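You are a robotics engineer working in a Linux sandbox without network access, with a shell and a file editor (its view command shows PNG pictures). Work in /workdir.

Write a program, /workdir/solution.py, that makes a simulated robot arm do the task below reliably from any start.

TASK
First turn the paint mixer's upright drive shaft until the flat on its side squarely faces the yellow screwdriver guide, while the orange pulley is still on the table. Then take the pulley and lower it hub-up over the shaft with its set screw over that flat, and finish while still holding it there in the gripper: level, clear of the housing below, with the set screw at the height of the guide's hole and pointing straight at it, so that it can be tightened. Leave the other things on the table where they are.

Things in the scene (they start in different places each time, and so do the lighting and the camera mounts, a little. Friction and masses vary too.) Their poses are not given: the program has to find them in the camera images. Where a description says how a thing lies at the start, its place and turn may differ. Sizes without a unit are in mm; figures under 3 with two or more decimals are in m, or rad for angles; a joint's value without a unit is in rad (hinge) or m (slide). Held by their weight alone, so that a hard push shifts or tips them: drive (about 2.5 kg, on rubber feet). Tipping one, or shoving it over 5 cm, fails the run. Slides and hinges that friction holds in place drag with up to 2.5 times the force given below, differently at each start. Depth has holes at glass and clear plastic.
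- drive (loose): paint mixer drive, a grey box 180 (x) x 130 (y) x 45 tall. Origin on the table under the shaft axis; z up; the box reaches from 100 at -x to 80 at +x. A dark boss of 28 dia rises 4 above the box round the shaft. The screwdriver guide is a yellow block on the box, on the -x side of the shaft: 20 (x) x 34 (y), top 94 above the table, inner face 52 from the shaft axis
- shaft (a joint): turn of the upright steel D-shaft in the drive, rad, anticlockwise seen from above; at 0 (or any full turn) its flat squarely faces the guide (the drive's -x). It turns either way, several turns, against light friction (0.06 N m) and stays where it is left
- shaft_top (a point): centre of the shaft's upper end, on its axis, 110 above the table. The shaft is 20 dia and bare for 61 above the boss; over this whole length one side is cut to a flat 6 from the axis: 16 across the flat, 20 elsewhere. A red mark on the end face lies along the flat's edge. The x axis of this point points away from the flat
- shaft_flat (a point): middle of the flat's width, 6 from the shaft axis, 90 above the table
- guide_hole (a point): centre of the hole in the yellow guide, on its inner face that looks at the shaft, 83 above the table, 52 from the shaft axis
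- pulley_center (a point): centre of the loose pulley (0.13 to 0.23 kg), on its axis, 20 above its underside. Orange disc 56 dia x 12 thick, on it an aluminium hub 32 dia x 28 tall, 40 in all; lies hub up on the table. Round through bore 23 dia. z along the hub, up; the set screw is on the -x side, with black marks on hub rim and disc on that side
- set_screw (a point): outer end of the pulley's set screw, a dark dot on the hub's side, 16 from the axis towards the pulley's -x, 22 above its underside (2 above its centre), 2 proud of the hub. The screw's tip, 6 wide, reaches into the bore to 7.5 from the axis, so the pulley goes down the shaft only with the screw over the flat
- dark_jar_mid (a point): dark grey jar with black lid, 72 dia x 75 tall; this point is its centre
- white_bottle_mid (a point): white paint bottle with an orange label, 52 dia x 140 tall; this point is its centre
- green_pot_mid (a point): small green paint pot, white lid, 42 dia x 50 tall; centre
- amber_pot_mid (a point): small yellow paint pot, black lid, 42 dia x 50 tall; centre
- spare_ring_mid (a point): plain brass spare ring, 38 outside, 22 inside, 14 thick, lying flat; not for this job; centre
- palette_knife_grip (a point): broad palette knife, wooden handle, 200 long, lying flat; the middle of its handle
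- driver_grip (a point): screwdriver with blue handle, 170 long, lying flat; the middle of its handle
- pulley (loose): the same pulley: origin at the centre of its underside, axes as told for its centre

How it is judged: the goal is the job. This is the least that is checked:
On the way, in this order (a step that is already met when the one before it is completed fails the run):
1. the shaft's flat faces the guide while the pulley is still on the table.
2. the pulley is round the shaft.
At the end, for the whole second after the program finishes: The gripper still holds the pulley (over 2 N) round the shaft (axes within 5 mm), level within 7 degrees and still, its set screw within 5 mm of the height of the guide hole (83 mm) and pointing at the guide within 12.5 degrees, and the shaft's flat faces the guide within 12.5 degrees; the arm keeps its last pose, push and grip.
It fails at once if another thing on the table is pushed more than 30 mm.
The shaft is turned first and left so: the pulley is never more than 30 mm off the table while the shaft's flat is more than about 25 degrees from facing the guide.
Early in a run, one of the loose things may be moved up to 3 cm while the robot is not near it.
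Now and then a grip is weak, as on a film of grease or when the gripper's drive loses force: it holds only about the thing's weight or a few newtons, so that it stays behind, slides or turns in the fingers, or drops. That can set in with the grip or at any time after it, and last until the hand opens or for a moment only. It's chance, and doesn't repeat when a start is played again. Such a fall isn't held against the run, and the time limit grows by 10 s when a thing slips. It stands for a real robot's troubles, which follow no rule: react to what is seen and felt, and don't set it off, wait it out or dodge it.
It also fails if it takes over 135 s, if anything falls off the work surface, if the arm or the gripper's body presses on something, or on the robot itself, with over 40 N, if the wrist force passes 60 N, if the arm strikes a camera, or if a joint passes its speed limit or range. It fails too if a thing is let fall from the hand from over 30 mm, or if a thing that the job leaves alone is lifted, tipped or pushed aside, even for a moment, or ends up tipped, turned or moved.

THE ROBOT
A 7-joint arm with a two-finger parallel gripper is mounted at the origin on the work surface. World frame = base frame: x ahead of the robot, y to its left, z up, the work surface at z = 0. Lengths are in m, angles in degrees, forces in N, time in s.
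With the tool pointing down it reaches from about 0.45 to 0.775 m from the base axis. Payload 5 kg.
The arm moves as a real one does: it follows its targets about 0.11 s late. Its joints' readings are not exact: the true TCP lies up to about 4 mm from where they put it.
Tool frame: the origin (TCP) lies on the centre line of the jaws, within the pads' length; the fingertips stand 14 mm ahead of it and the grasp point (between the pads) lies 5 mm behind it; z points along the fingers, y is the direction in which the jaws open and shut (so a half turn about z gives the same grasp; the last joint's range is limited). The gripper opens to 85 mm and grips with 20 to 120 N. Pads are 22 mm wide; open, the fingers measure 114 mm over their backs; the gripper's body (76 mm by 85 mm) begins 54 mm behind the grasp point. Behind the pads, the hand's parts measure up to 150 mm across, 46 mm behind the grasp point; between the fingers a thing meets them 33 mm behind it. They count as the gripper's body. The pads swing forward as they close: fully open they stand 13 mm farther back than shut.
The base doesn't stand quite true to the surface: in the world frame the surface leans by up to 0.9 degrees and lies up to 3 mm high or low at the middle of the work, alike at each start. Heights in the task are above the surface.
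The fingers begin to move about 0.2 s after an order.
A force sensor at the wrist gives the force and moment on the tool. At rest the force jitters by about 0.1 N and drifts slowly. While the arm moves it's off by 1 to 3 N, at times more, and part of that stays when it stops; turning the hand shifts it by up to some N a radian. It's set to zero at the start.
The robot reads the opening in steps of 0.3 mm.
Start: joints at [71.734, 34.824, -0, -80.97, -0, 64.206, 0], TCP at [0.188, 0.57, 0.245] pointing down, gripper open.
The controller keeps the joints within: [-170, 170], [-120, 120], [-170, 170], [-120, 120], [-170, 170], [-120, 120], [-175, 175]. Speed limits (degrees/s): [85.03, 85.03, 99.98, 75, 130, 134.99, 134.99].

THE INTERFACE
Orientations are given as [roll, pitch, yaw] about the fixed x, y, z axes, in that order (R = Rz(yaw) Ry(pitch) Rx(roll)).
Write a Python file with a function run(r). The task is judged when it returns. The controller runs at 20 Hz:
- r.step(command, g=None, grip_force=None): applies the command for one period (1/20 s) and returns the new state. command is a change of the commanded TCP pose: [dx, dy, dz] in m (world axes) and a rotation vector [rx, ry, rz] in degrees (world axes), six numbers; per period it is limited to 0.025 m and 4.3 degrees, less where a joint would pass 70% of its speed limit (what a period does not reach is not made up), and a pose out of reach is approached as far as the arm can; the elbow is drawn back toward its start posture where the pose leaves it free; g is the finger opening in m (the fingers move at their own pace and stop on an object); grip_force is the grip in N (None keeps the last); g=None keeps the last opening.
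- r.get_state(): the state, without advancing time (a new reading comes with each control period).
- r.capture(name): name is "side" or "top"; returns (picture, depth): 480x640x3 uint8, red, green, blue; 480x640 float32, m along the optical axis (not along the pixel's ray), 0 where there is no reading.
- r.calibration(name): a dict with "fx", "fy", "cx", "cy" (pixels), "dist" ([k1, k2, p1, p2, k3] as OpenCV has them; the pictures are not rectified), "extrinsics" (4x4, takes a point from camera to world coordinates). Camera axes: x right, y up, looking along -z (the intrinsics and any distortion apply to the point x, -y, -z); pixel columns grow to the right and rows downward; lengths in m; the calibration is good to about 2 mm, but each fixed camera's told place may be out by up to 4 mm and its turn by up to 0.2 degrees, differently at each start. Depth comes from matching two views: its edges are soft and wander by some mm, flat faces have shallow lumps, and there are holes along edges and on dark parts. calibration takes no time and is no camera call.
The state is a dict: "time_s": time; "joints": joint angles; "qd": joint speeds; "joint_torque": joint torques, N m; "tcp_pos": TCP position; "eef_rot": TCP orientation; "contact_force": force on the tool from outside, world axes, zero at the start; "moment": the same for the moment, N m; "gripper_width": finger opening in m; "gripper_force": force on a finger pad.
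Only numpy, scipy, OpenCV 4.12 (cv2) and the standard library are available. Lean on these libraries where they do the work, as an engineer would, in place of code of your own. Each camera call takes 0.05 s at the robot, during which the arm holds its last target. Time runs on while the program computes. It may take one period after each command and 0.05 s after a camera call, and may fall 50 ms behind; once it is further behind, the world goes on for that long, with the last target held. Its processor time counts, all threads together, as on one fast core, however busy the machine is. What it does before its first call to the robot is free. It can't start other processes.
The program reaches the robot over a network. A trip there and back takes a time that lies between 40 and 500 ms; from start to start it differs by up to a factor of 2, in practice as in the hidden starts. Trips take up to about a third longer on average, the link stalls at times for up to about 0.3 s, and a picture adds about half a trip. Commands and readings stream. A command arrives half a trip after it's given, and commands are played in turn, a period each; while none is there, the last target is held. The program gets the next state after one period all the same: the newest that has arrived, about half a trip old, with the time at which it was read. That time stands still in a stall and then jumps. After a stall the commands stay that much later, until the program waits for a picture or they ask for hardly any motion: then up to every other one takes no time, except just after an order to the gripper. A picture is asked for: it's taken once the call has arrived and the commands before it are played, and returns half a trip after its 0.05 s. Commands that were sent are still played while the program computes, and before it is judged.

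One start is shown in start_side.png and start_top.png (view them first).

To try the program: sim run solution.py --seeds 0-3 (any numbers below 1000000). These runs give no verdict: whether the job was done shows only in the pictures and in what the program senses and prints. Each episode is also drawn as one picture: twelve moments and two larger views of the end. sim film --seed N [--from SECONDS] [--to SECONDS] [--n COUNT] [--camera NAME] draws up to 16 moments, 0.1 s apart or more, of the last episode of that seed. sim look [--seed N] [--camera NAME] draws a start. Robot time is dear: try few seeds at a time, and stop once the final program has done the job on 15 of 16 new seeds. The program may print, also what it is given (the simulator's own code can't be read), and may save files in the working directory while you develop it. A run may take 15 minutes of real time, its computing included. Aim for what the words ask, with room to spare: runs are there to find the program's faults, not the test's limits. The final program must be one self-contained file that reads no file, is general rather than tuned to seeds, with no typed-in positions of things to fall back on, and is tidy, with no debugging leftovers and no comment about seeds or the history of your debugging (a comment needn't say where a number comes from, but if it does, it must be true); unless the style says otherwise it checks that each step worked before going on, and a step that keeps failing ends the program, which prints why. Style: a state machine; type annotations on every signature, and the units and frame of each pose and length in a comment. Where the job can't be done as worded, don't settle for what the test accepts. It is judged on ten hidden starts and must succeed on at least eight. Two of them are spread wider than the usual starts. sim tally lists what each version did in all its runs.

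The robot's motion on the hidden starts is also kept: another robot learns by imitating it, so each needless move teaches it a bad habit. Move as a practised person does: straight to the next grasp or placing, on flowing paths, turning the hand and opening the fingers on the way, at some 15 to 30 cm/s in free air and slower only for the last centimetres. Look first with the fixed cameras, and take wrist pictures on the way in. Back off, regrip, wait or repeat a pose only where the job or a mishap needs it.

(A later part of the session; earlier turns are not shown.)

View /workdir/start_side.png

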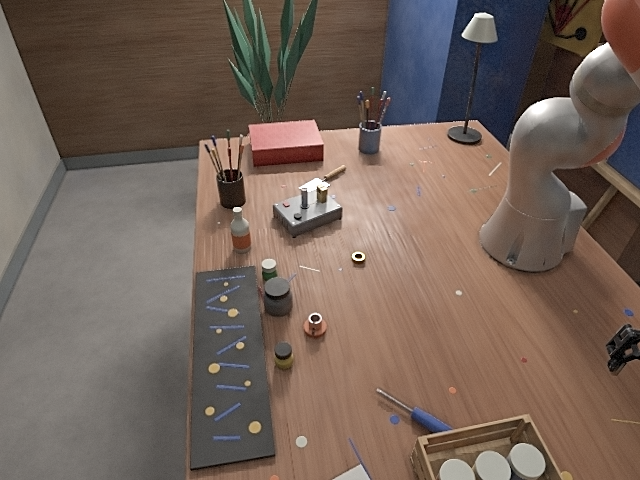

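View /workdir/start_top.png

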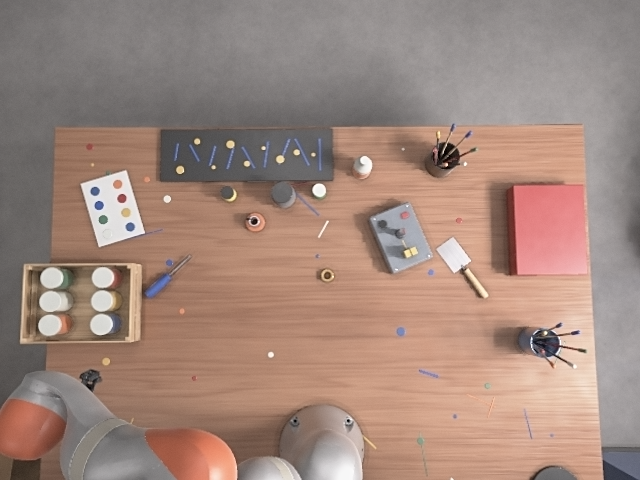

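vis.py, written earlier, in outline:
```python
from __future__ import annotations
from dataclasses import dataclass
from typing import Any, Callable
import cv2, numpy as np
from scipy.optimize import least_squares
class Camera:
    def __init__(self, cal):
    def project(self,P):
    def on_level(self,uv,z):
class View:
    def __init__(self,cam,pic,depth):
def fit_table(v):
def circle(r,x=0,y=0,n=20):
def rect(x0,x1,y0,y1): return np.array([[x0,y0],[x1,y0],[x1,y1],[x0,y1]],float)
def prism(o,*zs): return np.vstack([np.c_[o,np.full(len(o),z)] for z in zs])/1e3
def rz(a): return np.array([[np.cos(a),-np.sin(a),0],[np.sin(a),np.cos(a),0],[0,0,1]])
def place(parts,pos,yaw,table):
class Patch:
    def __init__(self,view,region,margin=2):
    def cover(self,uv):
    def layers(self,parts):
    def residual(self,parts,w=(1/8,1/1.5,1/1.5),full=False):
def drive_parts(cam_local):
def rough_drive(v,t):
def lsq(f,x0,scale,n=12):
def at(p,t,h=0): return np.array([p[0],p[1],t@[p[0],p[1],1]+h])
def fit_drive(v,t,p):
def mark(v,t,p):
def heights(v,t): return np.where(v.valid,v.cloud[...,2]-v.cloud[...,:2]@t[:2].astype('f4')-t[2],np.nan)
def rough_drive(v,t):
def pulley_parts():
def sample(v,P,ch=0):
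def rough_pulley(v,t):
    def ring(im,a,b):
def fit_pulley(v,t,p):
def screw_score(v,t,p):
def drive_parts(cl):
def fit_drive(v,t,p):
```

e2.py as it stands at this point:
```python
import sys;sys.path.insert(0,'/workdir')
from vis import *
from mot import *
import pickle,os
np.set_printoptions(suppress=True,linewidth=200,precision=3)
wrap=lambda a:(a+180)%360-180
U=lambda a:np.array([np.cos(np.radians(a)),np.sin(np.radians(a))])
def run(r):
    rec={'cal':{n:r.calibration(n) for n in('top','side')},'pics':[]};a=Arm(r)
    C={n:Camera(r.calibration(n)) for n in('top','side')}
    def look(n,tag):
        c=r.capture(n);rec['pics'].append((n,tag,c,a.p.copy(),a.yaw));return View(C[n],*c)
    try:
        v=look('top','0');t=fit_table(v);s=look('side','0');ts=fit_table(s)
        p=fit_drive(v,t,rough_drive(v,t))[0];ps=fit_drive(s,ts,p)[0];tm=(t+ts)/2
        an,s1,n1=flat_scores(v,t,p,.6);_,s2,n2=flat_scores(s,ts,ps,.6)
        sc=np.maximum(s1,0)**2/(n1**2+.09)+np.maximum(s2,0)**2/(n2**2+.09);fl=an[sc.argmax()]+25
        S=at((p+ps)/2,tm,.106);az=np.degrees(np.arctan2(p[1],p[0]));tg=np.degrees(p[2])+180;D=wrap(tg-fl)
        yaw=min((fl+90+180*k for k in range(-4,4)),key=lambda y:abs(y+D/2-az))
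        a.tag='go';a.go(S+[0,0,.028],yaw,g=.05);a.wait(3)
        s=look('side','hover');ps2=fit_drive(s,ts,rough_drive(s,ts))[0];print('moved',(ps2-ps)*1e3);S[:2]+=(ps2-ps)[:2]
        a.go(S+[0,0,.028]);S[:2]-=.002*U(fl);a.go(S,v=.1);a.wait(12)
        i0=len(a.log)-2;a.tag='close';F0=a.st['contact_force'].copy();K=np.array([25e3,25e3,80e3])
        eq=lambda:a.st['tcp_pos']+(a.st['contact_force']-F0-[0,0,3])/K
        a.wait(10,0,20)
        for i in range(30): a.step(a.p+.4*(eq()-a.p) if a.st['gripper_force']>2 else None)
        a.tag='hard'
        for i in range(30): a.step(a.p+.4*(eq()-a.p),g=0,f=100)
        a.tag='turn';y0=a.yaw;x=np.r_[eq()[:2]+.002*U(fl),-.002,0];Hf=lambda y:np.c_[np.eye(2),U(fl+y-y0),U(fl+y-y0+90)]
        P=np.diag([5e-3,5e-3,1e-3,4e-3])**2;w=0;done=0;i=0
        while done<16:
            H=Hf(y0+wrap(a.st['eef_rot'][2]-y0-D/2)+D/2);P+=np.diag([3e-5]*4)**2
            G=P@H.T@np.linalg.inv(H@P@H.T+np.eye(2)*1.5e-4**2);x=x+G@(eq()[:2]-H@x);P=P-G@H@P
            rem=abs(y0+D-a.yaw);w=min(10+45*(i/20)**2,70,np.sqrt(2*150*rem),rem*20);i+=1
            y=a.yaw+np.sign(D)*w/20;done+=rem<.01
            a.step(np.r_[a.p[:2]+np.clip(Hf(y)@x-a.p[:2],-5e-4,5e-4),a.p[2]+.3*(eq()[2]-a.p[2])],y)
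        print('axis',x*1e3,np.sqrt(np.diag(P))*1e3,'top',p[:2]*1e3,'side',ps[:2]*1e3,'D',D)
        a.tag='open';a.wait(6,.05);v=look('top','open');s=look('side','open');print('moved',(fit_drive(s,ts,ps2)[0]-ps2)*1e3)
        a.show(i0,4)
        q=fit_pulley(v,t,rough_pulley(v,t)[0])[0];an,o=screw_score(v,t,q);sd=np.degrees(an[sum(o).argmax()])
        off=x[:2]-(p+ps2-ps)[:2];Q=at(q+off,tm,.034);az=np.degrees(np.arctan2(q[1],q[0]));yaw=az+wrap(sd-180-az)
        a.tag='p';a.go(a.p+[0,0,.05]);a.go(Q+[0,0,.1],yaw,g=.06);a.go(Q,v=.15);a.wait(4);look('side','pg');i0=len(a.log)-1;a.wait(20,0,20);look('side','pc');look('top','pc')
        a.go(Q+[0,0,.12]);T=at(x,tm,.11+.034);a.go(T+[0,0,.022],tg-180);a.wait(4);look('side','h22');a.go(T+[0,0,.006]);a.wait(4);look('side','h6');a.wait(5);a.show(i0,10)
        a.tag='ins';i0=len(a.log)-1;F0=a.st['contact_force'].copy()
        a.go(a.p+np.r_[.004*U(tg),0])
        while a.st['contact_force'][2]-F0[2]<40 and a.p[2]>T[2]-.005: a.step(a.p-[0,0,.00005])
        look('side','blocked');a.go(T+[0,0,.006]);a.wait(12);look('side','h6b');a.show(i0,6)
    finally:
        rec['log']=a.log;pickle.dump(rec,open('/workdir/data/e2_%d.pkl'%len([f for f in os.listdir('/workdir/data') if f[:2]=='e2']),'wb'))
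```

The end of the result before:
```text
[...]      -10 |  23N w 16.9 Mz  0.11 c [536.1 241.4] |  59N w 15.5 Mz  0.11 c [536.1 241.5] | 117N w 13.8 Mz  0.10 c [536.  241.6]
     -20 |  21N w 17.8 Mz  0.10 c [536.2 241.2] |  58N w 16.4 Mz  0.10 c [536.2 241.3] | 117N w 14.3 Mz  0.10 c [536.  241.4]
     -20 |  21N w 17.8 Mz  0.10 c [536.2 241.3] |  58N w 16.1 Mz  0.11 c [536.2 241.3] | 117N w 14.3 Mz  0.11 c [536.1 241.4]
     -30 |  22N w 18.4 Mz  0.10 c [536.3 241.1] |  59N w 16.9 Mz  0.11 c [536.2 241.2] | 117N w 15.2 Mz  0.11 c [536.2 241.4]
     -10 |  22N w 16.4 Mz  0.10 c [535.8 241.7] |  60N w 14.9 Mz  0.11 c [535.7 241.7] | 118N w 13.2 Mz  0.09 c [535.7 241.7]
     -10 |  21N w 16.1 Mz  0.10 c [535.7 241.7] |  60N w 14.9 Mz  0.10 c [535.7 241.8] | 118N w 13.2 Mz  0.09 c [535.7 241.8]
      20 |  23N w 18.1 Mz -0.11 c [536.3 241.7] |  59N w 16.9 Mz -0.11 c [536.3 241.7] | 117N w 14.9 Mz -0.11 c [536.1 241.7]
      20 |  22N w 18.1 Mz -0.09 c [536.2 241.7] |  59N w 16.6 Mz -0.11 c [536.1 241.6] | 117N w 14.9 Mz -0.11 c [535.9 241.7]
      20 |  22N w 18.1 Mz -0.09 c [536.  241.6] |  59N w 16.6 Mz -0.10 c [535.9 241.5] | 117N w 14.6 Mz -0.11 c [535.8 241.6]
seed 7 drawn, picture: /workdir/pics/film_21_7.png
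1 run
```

```bash
cd /workdir; python3 - <<'E'
s=open('e2.py').read()
s=s.replace('+25','').replace("a.tag='close';","a.tag='close';M0=a.st['moment'][2];")
s=s.replace("        a.tag='hard'\n","""        wc=a.st['gripper_width']*1e3+.0275*a.st['gripper_force'];th=(53.13-np.degrees(np.arccos(np.clip((wc-10)/10,0,1))))*np.sign(a.st['moment'][2]-M0);D-=th;print('th',th,wc,a.st['moment'][2]-M0)
        a.tag='hard'\n""").replace("range(30): a.step(a.p+.4*(eq()-a.p),g=0,f=100)","range(5): a.step(a.p+.4*(eq()-a.p),g=0,f=50)").replace("a.show(i0,4)","a.show(i0,12)").replace("a.show(i0,10)","")
s=s.replace("a.go(T+[0,0,.006]);a.wait(12);look('side','h6b');a.show(i0,6)","""a.go(T+[0,0,.006]);a.wait(12);look('side','h6b');a.show(i0,10)
        i0=len(a.log)
        while a.st['contact_force'][2]-F0[2]<10 and a.p[2]>T[2]-.049: a.step(a.p-[0,0,.00007 if a.p[2]>T[2]-.006 else .0003])
        a.wait(3);look('side','end');a.show(i0,20)""").replace("[2]<40","[2]<25")
open('e2.py','w').write(s)
E
sim run e2.py --seeds 11-11; sim run e2.py --seeds 9-9
cat > pv.py <<'E'
from vis import *
import pickle,sys
rows=[]
for f in sys.argv[1:]:
    d=pickle.load(open(f,'rb'));c=Camera(d['cal']['side']);ims=[]
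    for n,tag,(im,dep),p,y in d['pics']:
        if n=='side' and tag in('pc','h22','h6','blocked','end'):
            u,v=c.project(p-[0,0,.03])[0].astype(int);h=int(.075*440/np.linalg.norm(c.origin-p))
            ims.append(cv2.resize(im[v-h:v+h,u-h:u+h],(380,380),interpolation=2))
    rows.append(np.hstack(ims))
cv2.imwrite('pics/z.png',np.vstack(rows)[...,::-1])
E
python3 pv.py data/e2_1.pkl data/e2_2.pkl
```

View /workdir/pics/z.png

```text
seed 11: ran (60.96 s, 0.29 s of it while the program computed)
  peaks (forces smoothed over 0.04 s; joint_speed as a share of its limit): {'wrist_N': 31.56, 'joint_speed': 0.48}
  printed:
    moved [  5.069 -21.524   6.559]
    th 17.128693001143183 18.090035859403386 0.13922325987750173
    axis [ 561.049 -339.696   -1.495    2.991] [0.154 0.154 0.154 0.154] top [ 551.768 -314.991] side [ 563.798 -316.473] D 146.47309987772974
    moved [ 0.603 -0.245  9.292]
    go 10.35 [ 560.9 -336.9  105. ] [-0.04  0.12  0.57] y -100.0 -100.0 F [ 0.2  1.4 -0.7] M [-0.005  0.006  0.007] w 49.9 0
    close 10.97 [ 560.9 -336.9  105. ] [0.07 0.   0.07] y -100.0 -100.0 F [0.2 1.5 0.2] M [-0.008 -0.003  0.002] w 49.9 0
    close 11.56 [ 560.4 -336.7  105.1] [ 0.2  -0.07 -0.06] y -100.0 -100.0 F [-5.8  3.3  5.6] M [0.347 1.232 0.117] w 17.5 22
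    close 12.18 [ 560.4 -336.7  105.1] [-0.05 -0.01  0.01] y -100.0 -100.0 F [-0.2  1.  -0.2] M [-0.107  0.04   0.14 ] w 17.5 21
    turn 12.76 [ 560.3 -336.8  105.1] [ 0.02  0.1  -0.  ] y -99.0 -100.0 F [ 0.   1.2 -0.2] M [-0.057  0.02   0.145] w 17.5 21
    turn 13.37 [ 560.  -337.   105.2] [ 0.19  0.43 -0.04] y -88.4 -98.5 F [-2.7  2.7  3. ] M [ 0.212  0.542 -0.143] w 16.4 49
    turn 13.97 [ 558.2 -338.2  105.2] [1.51 1.23 0.03] y -56.7 -88.2 F [-3.4  3.4  2.2] M [ 0.301  0.792 -0.157] w 16.4 49
    turn 14.57 [ 557.6 -340.4  105.1] [0.54 2.36 0.02] y -14.7 -56.5 F [-0.4  1.4 -1.1] M [ 0.108  0.17  -0.159] w 16.4 49
    turn 15.12 [ 558.9 -342.4  105. ] [-1.24  2.28  0.02] y 27.3 -17.4 F [ 0.9  0.2 -2.7] M [-0.345 -0.148 -0.165] w 16.4 49
    turn 15.77 [ 559.9 -343.   104.8] [-0.93  0.57  0.09] y 46.5 27.5 F [ 1.  -0.3 -3. ] M [-0.391 -0.342 -0.174] w 16.4 49
    turn 16.34 [ 560.1 -342.9  104.8] [0.02 0.04 0.04] y 46.5 46.5 F [ 0.7  0.8 -1.4] M [-0.256 -0.319 -0.144] w 16.4 49
    p 33.30 [ 561.  -339.7  149.1] [-0.06  0.05 -0.07] y -26.4 -26.4 F [-0.6  0.9 -2. ] M [-0.012 -0.005  0.007] w 30.4 20
    ins 33.83 [ 557.5 -337.9  148.9] [ 3.5  -1.67  0.08] y -26.4 -26.4 F [-0.5  0.8 -2. ] M [-0.018 -0.013  0.01 ] w 30.4 20
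    ins 34.33 [ 557.5 -337.9  148.4] [-0.04  0.01  0.48] y -26.4 -26.4 F [-0.6  0.9 -1.9] M [-0.007 -0.008  0.005] w 30.4 20
    ins 34.82 [ 557.5 -337.9  147.9] [-0.04  0.08  0.5 ] y -26.4 -26.4 F [-0.6  0.9 -2. ] M [-0.018 -0.008 -0.   ] w 30.4 20
    ins 35.33 [ 557.5 -337.9  147.4] [-0.04  0.05  0.51] y -26.4 -26.4 F [-0.5  0.8 -2. ] M [-0.016 -0.009  0.008] w 30.4 20
    ins 35.83 [ 557.5 -337.9  146.9] [-0.07  0.08  0.46] y -26.4 -26.4 F [-0.5  0.9 -2. ] M [-0.013 -0.006  0.009] w 30.4 20
    ins 36.33 [ 557.5 -337.9  146.4] [-0.02  0.11  0.47] y -26.4 -26.4 F [-0.5  0.8 -2. ] M [-0.014 -0.003  0.007] w 30.4 20
    ins 36.78 [ 557.5 -337.9  145.9] [-0.07  0.05  0.53] y -26.4 -26.4 F [-0.5  0.8 -2. ] M [-0.014 -0.009  0.004] w 30.4 20
    ins 37.29 [ 557.5 -337.9  145.4] [-0.05  0.06  0.52] y -26.4 -26.4 F [-0.7  1.  -2. ] M [-0.014 -0.01   0.011] w 30.4 20
    ins 37.78 [ 557.5 -337.9  144.9] [-0.05  0.08  0.52] y -26.4 -26.4 F [-0.6  0.9 -2.1] M [-0.012 -0.011  0.009] w 30.4 20
    ins 38.32 [ 557.5 -337.9  144.4] [-0.02  0.11  0.52] y -26.4 -26.4 F [-0.6  1.  -2. ] M [-0.022 -0.008  0.007] w 30.4 20
    ins 38.81 [ 557.5 -337.9  143.9] [0.01 0.04 0.65] y -26.4 -26.4 F [-1.5  1.4  2.7] M [0.055 0.142 0.006] w 30.4 20
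    ins 39.33 [ 557.5 -337.9  143.4] [ 0.16 -0.06  0.97] y -26.4 -26.4 F [-2.5  2.   9.8] M [0.148 0.341 0.007] w 30.4 21
    ins 39.82 [ 557.5 -337.9  142.9] [ 0.26 -0.11  1.22] y -26.4 -26.4 F [-3.5  2.4 16.3] M [0.23  0.539 0.005] w 30.4 22
    ins 40.27 [ 557.5 -337.9  142.4] [ 0.35 -0.21  1.52] y -26.4 -26.4 F [-4.9  3.  22.7] M [0.344 0.748 0.01 ] w 30.4 22
    ins 41.52 [ 561.  -339.7  149.1] [-3.24  1.43 -5.59] y -26.4 -26.4 F [-5.9  2.  26.7] M [ 0.095  1.    -0.001] w 30.4 21
    ins 42.02 [ 561.  -339.7  149.1] [-0.03  0.13 -0.1 ] y -26.4 -26.4 F [-0.7  0.9 -1.9] M [-0.01  -0.011  0.016] w 30.4 20
    ins 42.74 [ 561.  -339.7  149. ] [-0.03  0.1   0.02] y -26.4 -26.4 F [-0.6  0.9 -2.1] M [-0.013 -0.012  0.008] w 30.4 20
    ins 43.76 [ 561.  -339.7  147.6] [-0.02  0.05  0.7 ] y -26.4 -26.4 F [-0.7  0.7 -1.9] M [-0.013 -0.01   0.009] w 30.4 20
    ins 44.69 [ 561.  -339.7  146.2] [-0.01  0.07  0.79] y -26.4 -26.4 F [-0.7  0.8 -1.9] M [-0.018 -0.008  0.009] w 30.4 20
    ins 45.72 [ 561.  -339.7  144.8] [-0.04  0.12  0.69] y -26.4 -26.4 F [-0.7  0.6 -2.2] M [-0.013 -0.005  0.007] w 30.4 20
    ins 46.73 [ 561.  -339.7  143.4] [0.05 0.13 0.8 ] y -26.4 -26.4 F [-1.   1.   0.5] M [0.031 0.085 0.007] w 30.4 20
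    ins 47.76 [ 561.  -339.7  142. ] [ 0.16 -0.06  0.77] y -26.4 -26.4 F [ 1.2 -1.  -1.5] M [-0.423 -0.48   0.006] w 30.4 20
    ins 48.73 [ 561.  -339.7  140.6] [ 0.2  -0.13  0.87] y -26.4 -26.4 F [ 1.7 -1.1 -1.3] M [-0.475 -0.566  0.01 ] w 30.4 20
    ins 49.72 [ 561.  -339.7  139.2] [ 0.22 -0.14  0.9 ] y -26.4 -26.4 F [ 1.9 -1.2 -1.2] M [-0.507 -0.611  0.009] w 30.4 20
    ins 50.76 [ 561.  -339.7  137.8] [ 0.24 -0.13  0.77] y -26.4 -26.4 F [ 2.1 -1.3 -1.3] M [-0.53  -0.659  0.005] w 30.4 20
    ins 51.76 [ 561.  -339.7  134.3] [ 0.25 -0.21  2.96] y -26.4 -26.4 F [ 2.1 -1.4 -1.2] M [-0.549 -0.692  0.006] w 30.4 20
    ins 52.76 [ 561.  -339.7  128.3] [ 0.35 -0.13  3.37] y -26.4 -26.4 F [ 2.9 -1.7 -1.2] M [-0.607 -0.813  0.013] w 30.4 20
    ins 53.58 [ 561.  -339.7  122.3] [ 0.33 -0.16  4.45] y -26.4 -26.4 F [ 3.1 -1.8 -1. ] M [-0.647 -0.9   -0.001] w 30.4 20
    ins 54.74 [ 561.  -339.7  116.3] [ 0.42 -0.16  4.46] y -26.4 -26.4 F [ 3.8 -2.4 -0.8] M [-0.7   -1.007  0.005] w 30.4 20
    ins 55.76 [ 561.  -339.7  110.3] [ 0.44 -0.27  4.39] y -26.4 -26.4 F [ 4.5 -2.2 -0.6] M [-0.76  -1.135  0.006] w 30.4 20
    ins 56.73 [ 561.  -339.7  104.3] [ 0.51 -0.3   4.57] y -26.4 -26.4 F [ 5.1 -2.6 -0.5] M [-0.823 -1.252  0.008] w 30.4 20
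    ins 57.74 [ 561.  -339.7   98.3] [ 0.54 -0.31  4.53] y -26.4 -26.4 F [ 5.5 -2.8 -0.5] M [-0.876 -1.346  0.006] w 30.4 20
seed 11 drawn, picture: /workdir/pics/film_22_11.png
1 run
seed 9: ran (58.34 s, 0.24 s of it while the program computed)
  peaks (forces smoothed over 0.04 s; joint_speed as a share of its limit): {'wrist_N': 31.28, 'joint_speed': 0.47}
  printed:
    moved [-13.21   19.81   -5.554]
    th 14.555663143910472 17.817998336528916 0.07779998410538515
    axis [476.494 284.345  -1.537   5.812] [0.153 0.153 0.153 0.153] top [493.499 269.77 ] side [489.751 270.306] D -158.79855202197666
    moved [-0.597  0.191 -1.711]
    go 6.47 [476.5 290.5  99.9] [-0.02 -0.09  0.27] y 70.0 70.0 F [-0.1 -0.  -0.6] M [ 0.002  0.003 -0.   ] w 49.9 0
    close 7.07 [476.5 290.5  99.9] [ 0.03 -0.04 -0.07] y 70.0 70.0 F [ 0.  -0.1 -0.1] M [-0.    -0.003  0.004] w 49.9 0
    close 7.64 [477.1 290.4 100. ] [-0.14  0.03 -0.  ] y 70.0 70.0 F [ 3.8 -1.9  2.5] M [-0.403 -0.827  0.118] w 17.2 21
    close 8.27 [477.1 290.3 100. ] [0.07 0.03 0.02] y 70.0 70.0 F [-1.1 -0.2  2.8] M [-0.048  0.185  0.077] w 17.2 22
    turn 8.87 [477.1 290.3 100. ] [ 0.02 -0.01  0.02] y 69.0 70.0 F [-0.7  0.1  1.8] M [0.013 0.084 0.077] w 17.2 22
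    turn 9.47 [477.3 290.7 100.1] [-0.05 -0.3   0.02] y 58.4 68.1 F [-0.4 -1.1  4.3] M [-0.202  0.019  0.103] w 16.4 47
    turn 10.07 [481.  288.5 100.1] [-2.71  1.69  0.05] y 26.7 56.2 F [ 4.8 -4.3  0.7] M [-0.856 -1.209  0.152] w 16.4 46
    turn 10.62 [482.5 284.4 100.2] [-1.37  3.99  0.01] y -15.3 25.9 F [-1.8 -2.3  5. ] M [-0.295  0.261  0.134] w 16.4 47
    turn 11.26 [480.9 280.3 100.3] [ 1.64  3.72 -0.03] y -57.3 -18.4 F [-1.5 -1.1  5.2] M [0.048 0.082 0.15 ] w 16.4 47
    turn 11.88 [478.2 278.6 100.4] [ 2.55  1.42 -0.01] y -88.8 -61.6 F [-3.6 -1.   5.8] M [ 0.011 -0.097  0.16 ] w 16.4 47
    turn 12.45 [478.2 278.6 100.4] [ 0.13 -0.04 -0.03] y -88.8 -88.6 F [-2.7 -0.   2.6] M [-0.182 -0.301  0.128] w 16.4 46
    p 28.77 [476.5 284.3 143.7] [ 0.02 -0.03 -0.08] y 15.8 15.8 F [-0.8 -0.8 -1.5] M [-0.002 -0.003  0.02 ] w 30.4 20
    ins 29.26 [472.6 283.3 143.6] [3.85 0.98 0.05] y 15.8 15.8 F [-0.6 -0.9 -1.5] M [ 0.001 -0.014  0.016] w 30.4 20
    ins 29.77 [472.6 283.3 143.1] [ 0.02 -0.04  0.45] y 15.8 15.8 F [-0.7 -0.9 -1.4] M [ 0.01  -0.006  0.02 ] w 30.4 20
    ins 30.26 [472.6 283.3 142.6] [-0.   -0.13  0.45] y 15.8 15.7 F [-0.6 -0.8 -1.4] M [ 0.001 -0.013  0.023] w 30.4 20
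    ins 30.77 [472.6 283.3 142.1] [ 0.01 -0.09  0.42] y 15.8 15.7 F [-0.7 -0.8 -1.3] M [ 0.001 -0.004  0.023] w 30.4 20
    ins 31.27 [472.6 283.3 141.6] [-0.04 -0.04  0.43] y 15.8 15.8 F [-0.8 -0.8 -1.5] M [ 0.003 -0.008  0.021] w 30.4 20
    ins 31.77 [472.6 283.3 141.1] [ 0.03 -0.1   0.43] y 15.8 15.7 F [-0.8 -0.7 -1.4] M [ 0.003 -0.01   0.022] w 30.4 20
    ins 32.27 [472.6 283.3 140.6] [ 0.04 -0.07  0.48] y 15.8 15.7 F [-0.8 -0.8 -1.4] M [-0.001 -0.004  0.017] w 30.4 20
    ins 32.77 [472.6 283.3 140.1] [-0.01 -0.06  0.46] y 15.8 15.7 F [-0.7 -0.9 -1.5] M [ 0.004 -0.008  0.019] w 30.4 20
    ins 33.27 [472.6 283.3 139.6] [ 0.02 -0.07  0.43] y 15.8 15.8 F [-0.7 -0.8 -1.6] M [-0.001 -0.012  0.024] w 30.4 20
    ins 33.73 [472.6 283.3 139.1] [ 0.01 -0.07  0.47] y 15.8 15.8 F [-0.7 -0.9 -1.4] M [-0.005 -0.01   0.024] w 30.4 20
    ins 34.27 [472.6 283.3 138.6] [ 0.02 -0.06  0.4 ] y 15.8 15.8 F [-0.8 -0.9 -1.4] M [-0.007 -0.007  0.021] w 30.4 20
    ins 34.77 [472.6 283.3 138.1] [-0.01 -0.06  0.42] y 15.8 15.7 F [-0.7 -0.9 -1.6] M [ 0.003 -0.01   0.018] w 30.4 20
    ins 35.27 [472.6 283.3 137.6] [-0.02 -0.06  0.41] y 15.8 15.8 F [-0.7 -0.9 -1.5] M [ 0.002 -0.008  0.024] w 30.4 20
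    ins 35.77 [472.6 283.3 137.1] [-0.   -0.06  0.44] y 15.8 15.8 F [-0.7 -0.9 -1.7] M [ 0.004 -0.014  0.026] w 30.4 20
    ins 36.27 [472.6 283.3 136.6] [ 0.   -0.04  0.42] y 15.8 15.8 F [-0.8 -0.8 -1.5] M [ 0.003 -0.006  0.017] w 30.4 20
    ins 36.77 [472.6 283.3 136.1] [ 0.09 -0.03  0.57] y 15.8 15.7 F [-1.6 -1.3  3.8] M [-0.098  0.13   0.016] w 30.4 20
    ins 37.27 [472.6 283.3 135.6] [0.16 0.02 0.77] y 15.8 15.7 F [-3.4 -2.1 13.3] M [-0.239  0.427  0.022] w 30.4 21
    ins 37.72 [472.6 283.3 135.1] [0.27 0.11 1.08] y 15.8 15.8 F [-5.  -2.8 21.3] M [-0.398  0.733  0.013] w 30.4 22
    ins 38.98 [476.5 284.3 143.7] [-3.31 -0.79 -8.1 ] y 15.8 15.8 F [-2.9 -1.1 23.8] M [-0.001  0.211  0.028] w 30.4 22
    ins 39.48 [476.5 284.3 143.7] [-0.1  -0.13 -0.45] y 15.8 15.7 F [-0.7 -0.7 -1.4] M [ 0.003 -0.022  0.022] w 30.4 20
    ins 40.31 [476.5 284.3 143.7] [ 0.04 -0.05 -0.02] y 15.8 15.8 F [-0.8 -0.8 -1.5] M [-0.003 -0.007  0.019] w 30.4 20
    ins 41.29 [476.5 284.3 142.3] [ 0.06 -0.06  0.69] y 15.8 15.7 F [-0.7 -0.8 -1.5] M [-0.002 -0.015  0.025] w 30.4 20
    ins 42.31 [476.5 284.3 140.9] [ 0.02 -0.09  0.67] y 15.8 15.8 F [-0.8 -0.9 -1.5] M [-0.001 -0.01   0.015] w 30.4 20
    ins 43.32 [476.5 284.3 139.5] [ 0.04 -0.08  0.68] y 15.8 15.7 F [-0.7 -0.6 -1.5] M [ 0.003 -0.006  0.02 ] w 30.4 20
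    ins 44.32 [476.5 284.3 138.1] [-0.02 -0.12  0.57] y 15.8 15.7 F [-0.6 -1.  -1.8] M [ 0.006 -0.008  0.018] w 30.4 20
    ins 45.32 [476.5 284.3 136.7] [-0.01 -0.06  0.59] y 15.8 15.8 F [-0.7 -0.9 -1.6] M [-0.004 -0.008  0.02 ] w 30.4 20
    ins 46.30 [476.5 284.3 135.3] [-0.02 -0.06  0.64] y 15.8 15.8 F [-0.8 -0.8 -1.5] M [ 0.002 -0.007  0.015] w 30.4 20
    ins 47.27 [476.5 284.3 133.9] [ 0.   -0.08  0.7 ] y 15.8 15.8 F [-0.7 -0.9 -1.5] M [ 0.001 -0.008  0.029] w 30.4 20
    ins 48.32 [476.5 284.3 132.5] [ 0.01 -0.11  0.62] y 15.8 15.8 F [-0.7 -0.8 -1.5] M [ 0.001 -0.007  0.022] w 30.4 20
    ins 49.32 [476.5 284.3 129. ] [ 0.02 -0.08  2.68] y 15.8 15.7 F [-0.8 -0.8 -1.5] M [-0.001 -0.005  0.021] w 30.4 20
    ins 50.31 [476.5 284.3 123. ] [-0.03 -0.06  3.19] y 15.8 15.8 F [-0.9 -0.9 -1.5] M [ 0.002 -0.011  0.024] w 30.4 20
    ins 51.28 [476.5 284.3 117. ] [-0.01 -0.06  3.33] y 15.8 15.8 F [-0.6 -0.9 -1.6] M [-0.002 -0.011  0.026] w 30.4 20
    ins 52.32 [476.5 284.3 111. ] [-0.01 -0.1   3.13] y 15.8 15.7 F [-0.6 -0.9 -1.4] M [-0.001 -0.013  0.019] w 30.4 20
    ins 53.28 [476.5 284.3 105. ] [ 0.05 -0.11  3.38] y 15.8 15.7 F [-0.8 -0.9 -1.8] M [-0.001 -0.013  0.021] w 30.4 20
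    ins 54.32 [476.5 284.3  99. ] [ 0.01 -0.07  3.14] y 15.8 15.7 F [-0.9 -0.8 -1.4] M [ 0.002 -0.012  0.02 ] w 30.4 20
    ins 55.32 [476.5 284.3  93. ] [-0.   -0.09  3.13] y 15.8 15.7 F [-0.6 -0.8 -1.6] M [ 0.001 -0.002  0.024] w 30.4 20
seed 9 drawn, picture: /workdir/pics/film_23_9.png
1 run
```

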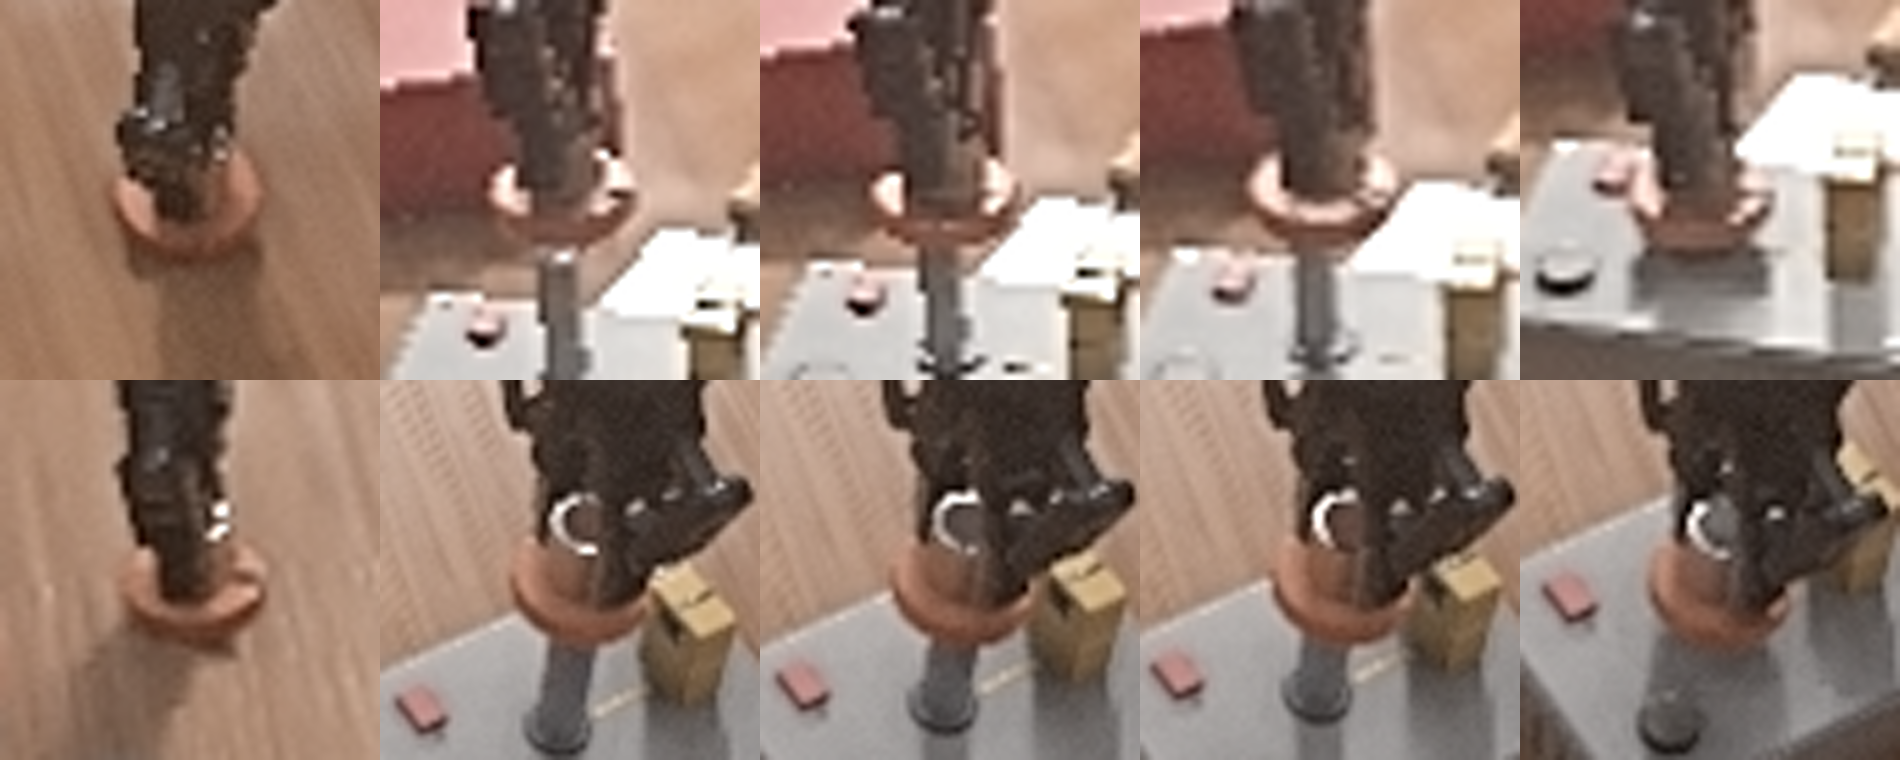

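```bash
cd /workdir; cat > e4.py <<'E'
import sys;sys.path.insert(0,'/workdir')
from vis import *
np.set_printoptions(suppress=True,precision=1)
def run(r):
    c=Camera(r.calibration('top'));V=[]
    while r.get_state()['time_s']<11: V.append((r.capture('top'),r.get_state()['time_s']))
    last=None
    for im,tm in V:
        v=View(c,*im);t=fit_table(v);p=fit_drive(v,t,rough_drive(v,t))[0];q=fit_pulley(v,t,rough_pulley(v,t)[0])[0];an,o=screw_score(v,t,q)
        x=np.r_[p*[1e3,1e3,57.3],q*1e3,np.degrees(an[sum(o).argmax()])]
        if last is None or abs(x-last)[:5].max()>1.5: print(round(tm,1),x)
        last=x
E
sim run e4.py --seeds 16-23 | grep -v peaks
```

```text
seed 16: ran (15.9 s, 3.47 s of it while the program computed)
  printed:
    0.4 [ 550.5 -356.6    7.5  517.6  217.9  219. ]
seed 17: ran (15.48 s, 2.67 s of it while the program computed)
  printed:
    0.4 [ 581.9 -181.8   -7.   434.6  165.6  228. ]
seed 18: ran (15.27 s, 2.23 s of it while the program computed)
  printed:
    0.5 [ 522.5  109.5  -23.9  585.8 -142.8   90. ]
    4.1 [ 522.5  109.5  -23.9  324.  -728.6  102. ]
    4.8 [ 522.6  109.5  -23.9  585.8 -142.8   90. ]
seed 19: ran (15.85 s, 3.16 s of it while the program computed)
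  printed:
    0.4 [ 471.6  267.7    3.5  519.3 -183.6  324. ]
    1.4 [ 471.8  267.6    3.5  330.8 -723.9  105. ]
    1.9 [ 471.8  267.7    3.5  519.3 -183.6  324. ]
seed 20: ran (15.57 s, 2.67 s of it while the program computed)
  printed:
    0.5 [ 583.8   76.     1.7  431.7 -234.2  267. ]
seed 21: ran (15.05 s, 2.19 s of it while the program computed)
  printed:
    0.5 [ 520.6 -163.6  -23.   583.4  230.4  249. ]
seed 22: ran (16.21 s, 3.26 s of it while the program computed)
  printed:
    0.4 [ 567.3  247.     9.1  581.3 -179.8   39. ]
seed 23: ran (16.07 s, 3.31 s of it while the program computed)
  printed:
    0.4 [ 608.6 -269.4  -21.8  625.4  306.2  165. ]
8 run
```

```bash
cd /workdir; sim film --seed 9 --from 1 --to 5.5 --n 16 --camera side; sim film --seed 11 --from 1 --to 8.5 --n 16 --camera side; python3 - <<'E'
import cv2,numpy as np,glob,os
fs=sorted(glob.glob('pics/part_*'),key=os.path.getmtime)[-2:];print(fs)
cv2.imwrite('pics/z.png',np.hstack([cv2.imread(f) for f in fs]))
for f in fs:
    a=cv2.imread(f).astype(float);print(a.shape)
E
```

View /workdir/pics/z.png

```text
picture: /workdir/pics/part_1_9.png
picture: /workdir/pics/part_2_11.png
['pics/part_1_9.png', 'pics/part_2_11.png']
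(900, 1200, 3)
(900, 1200, 3)
```

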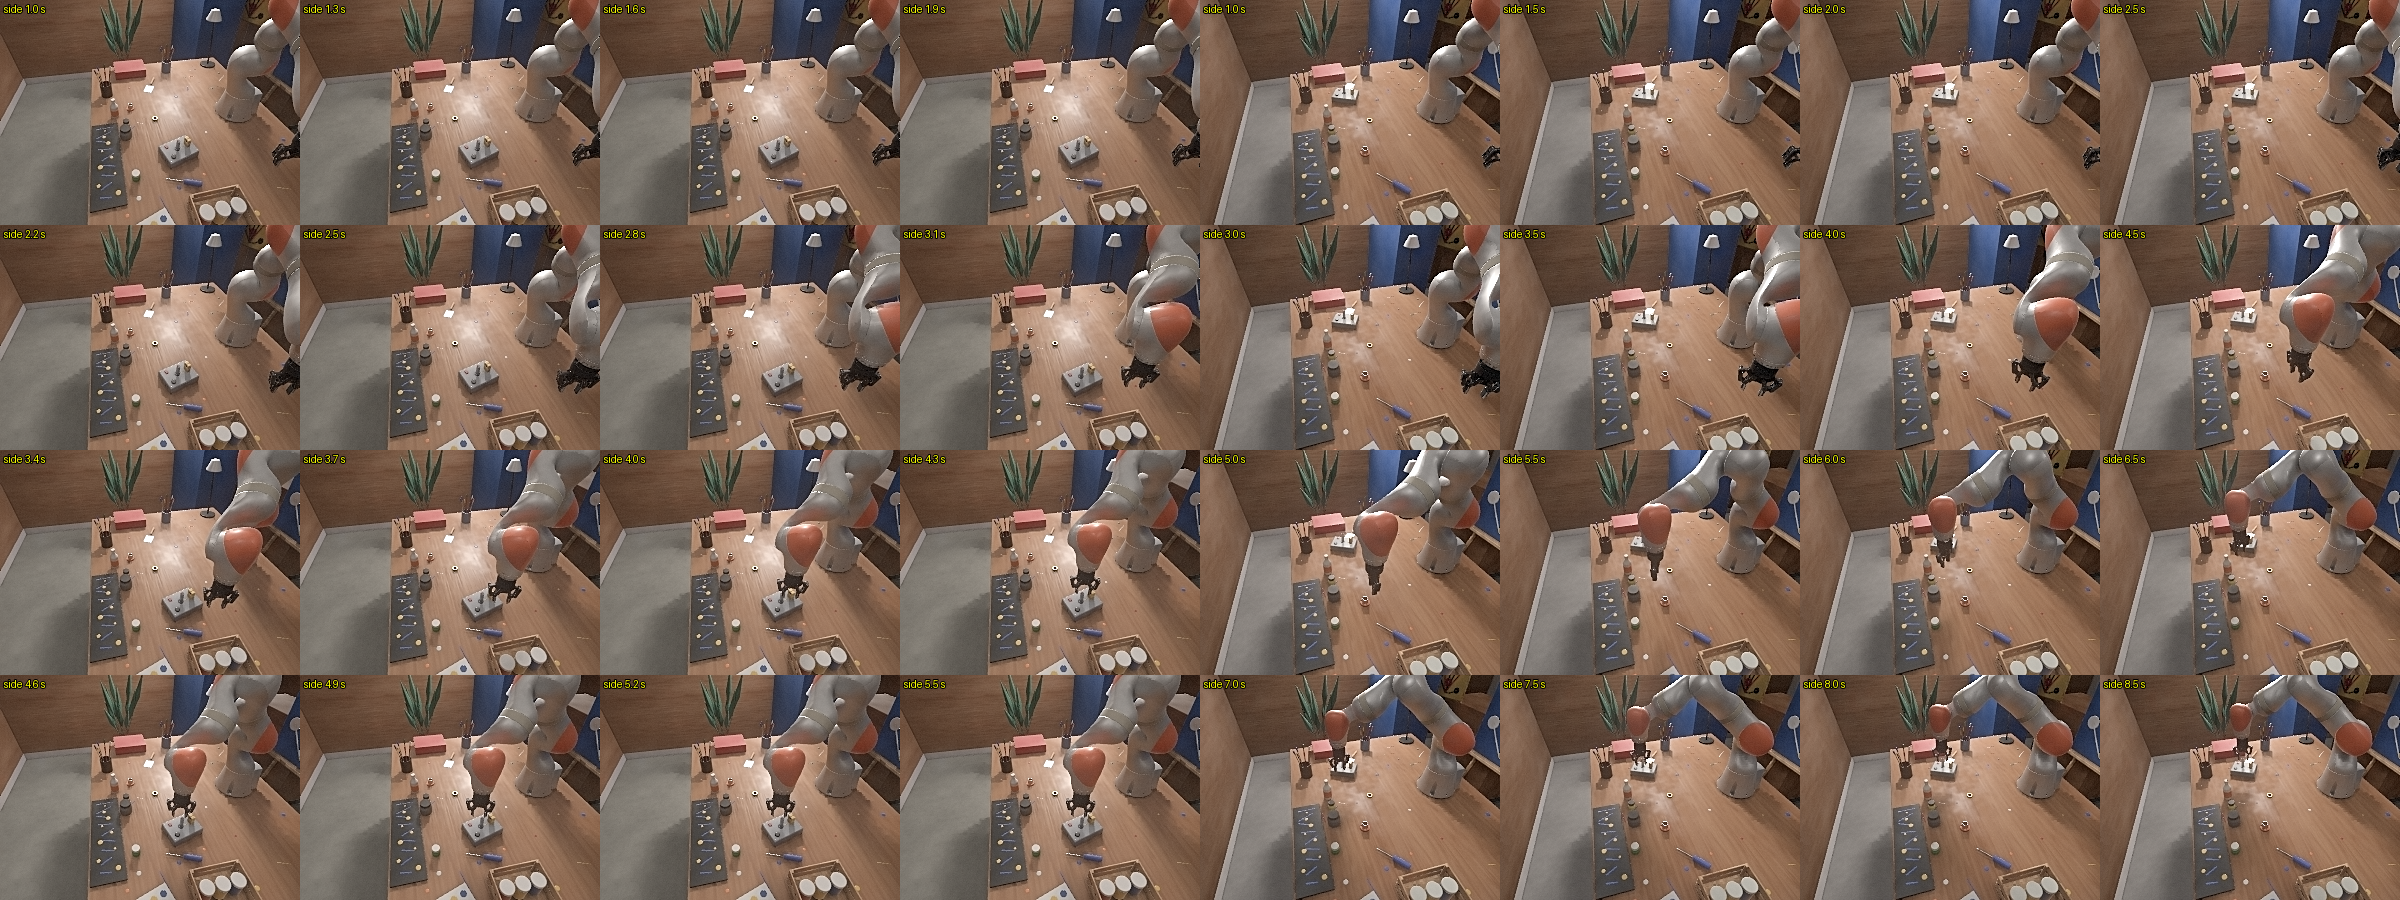

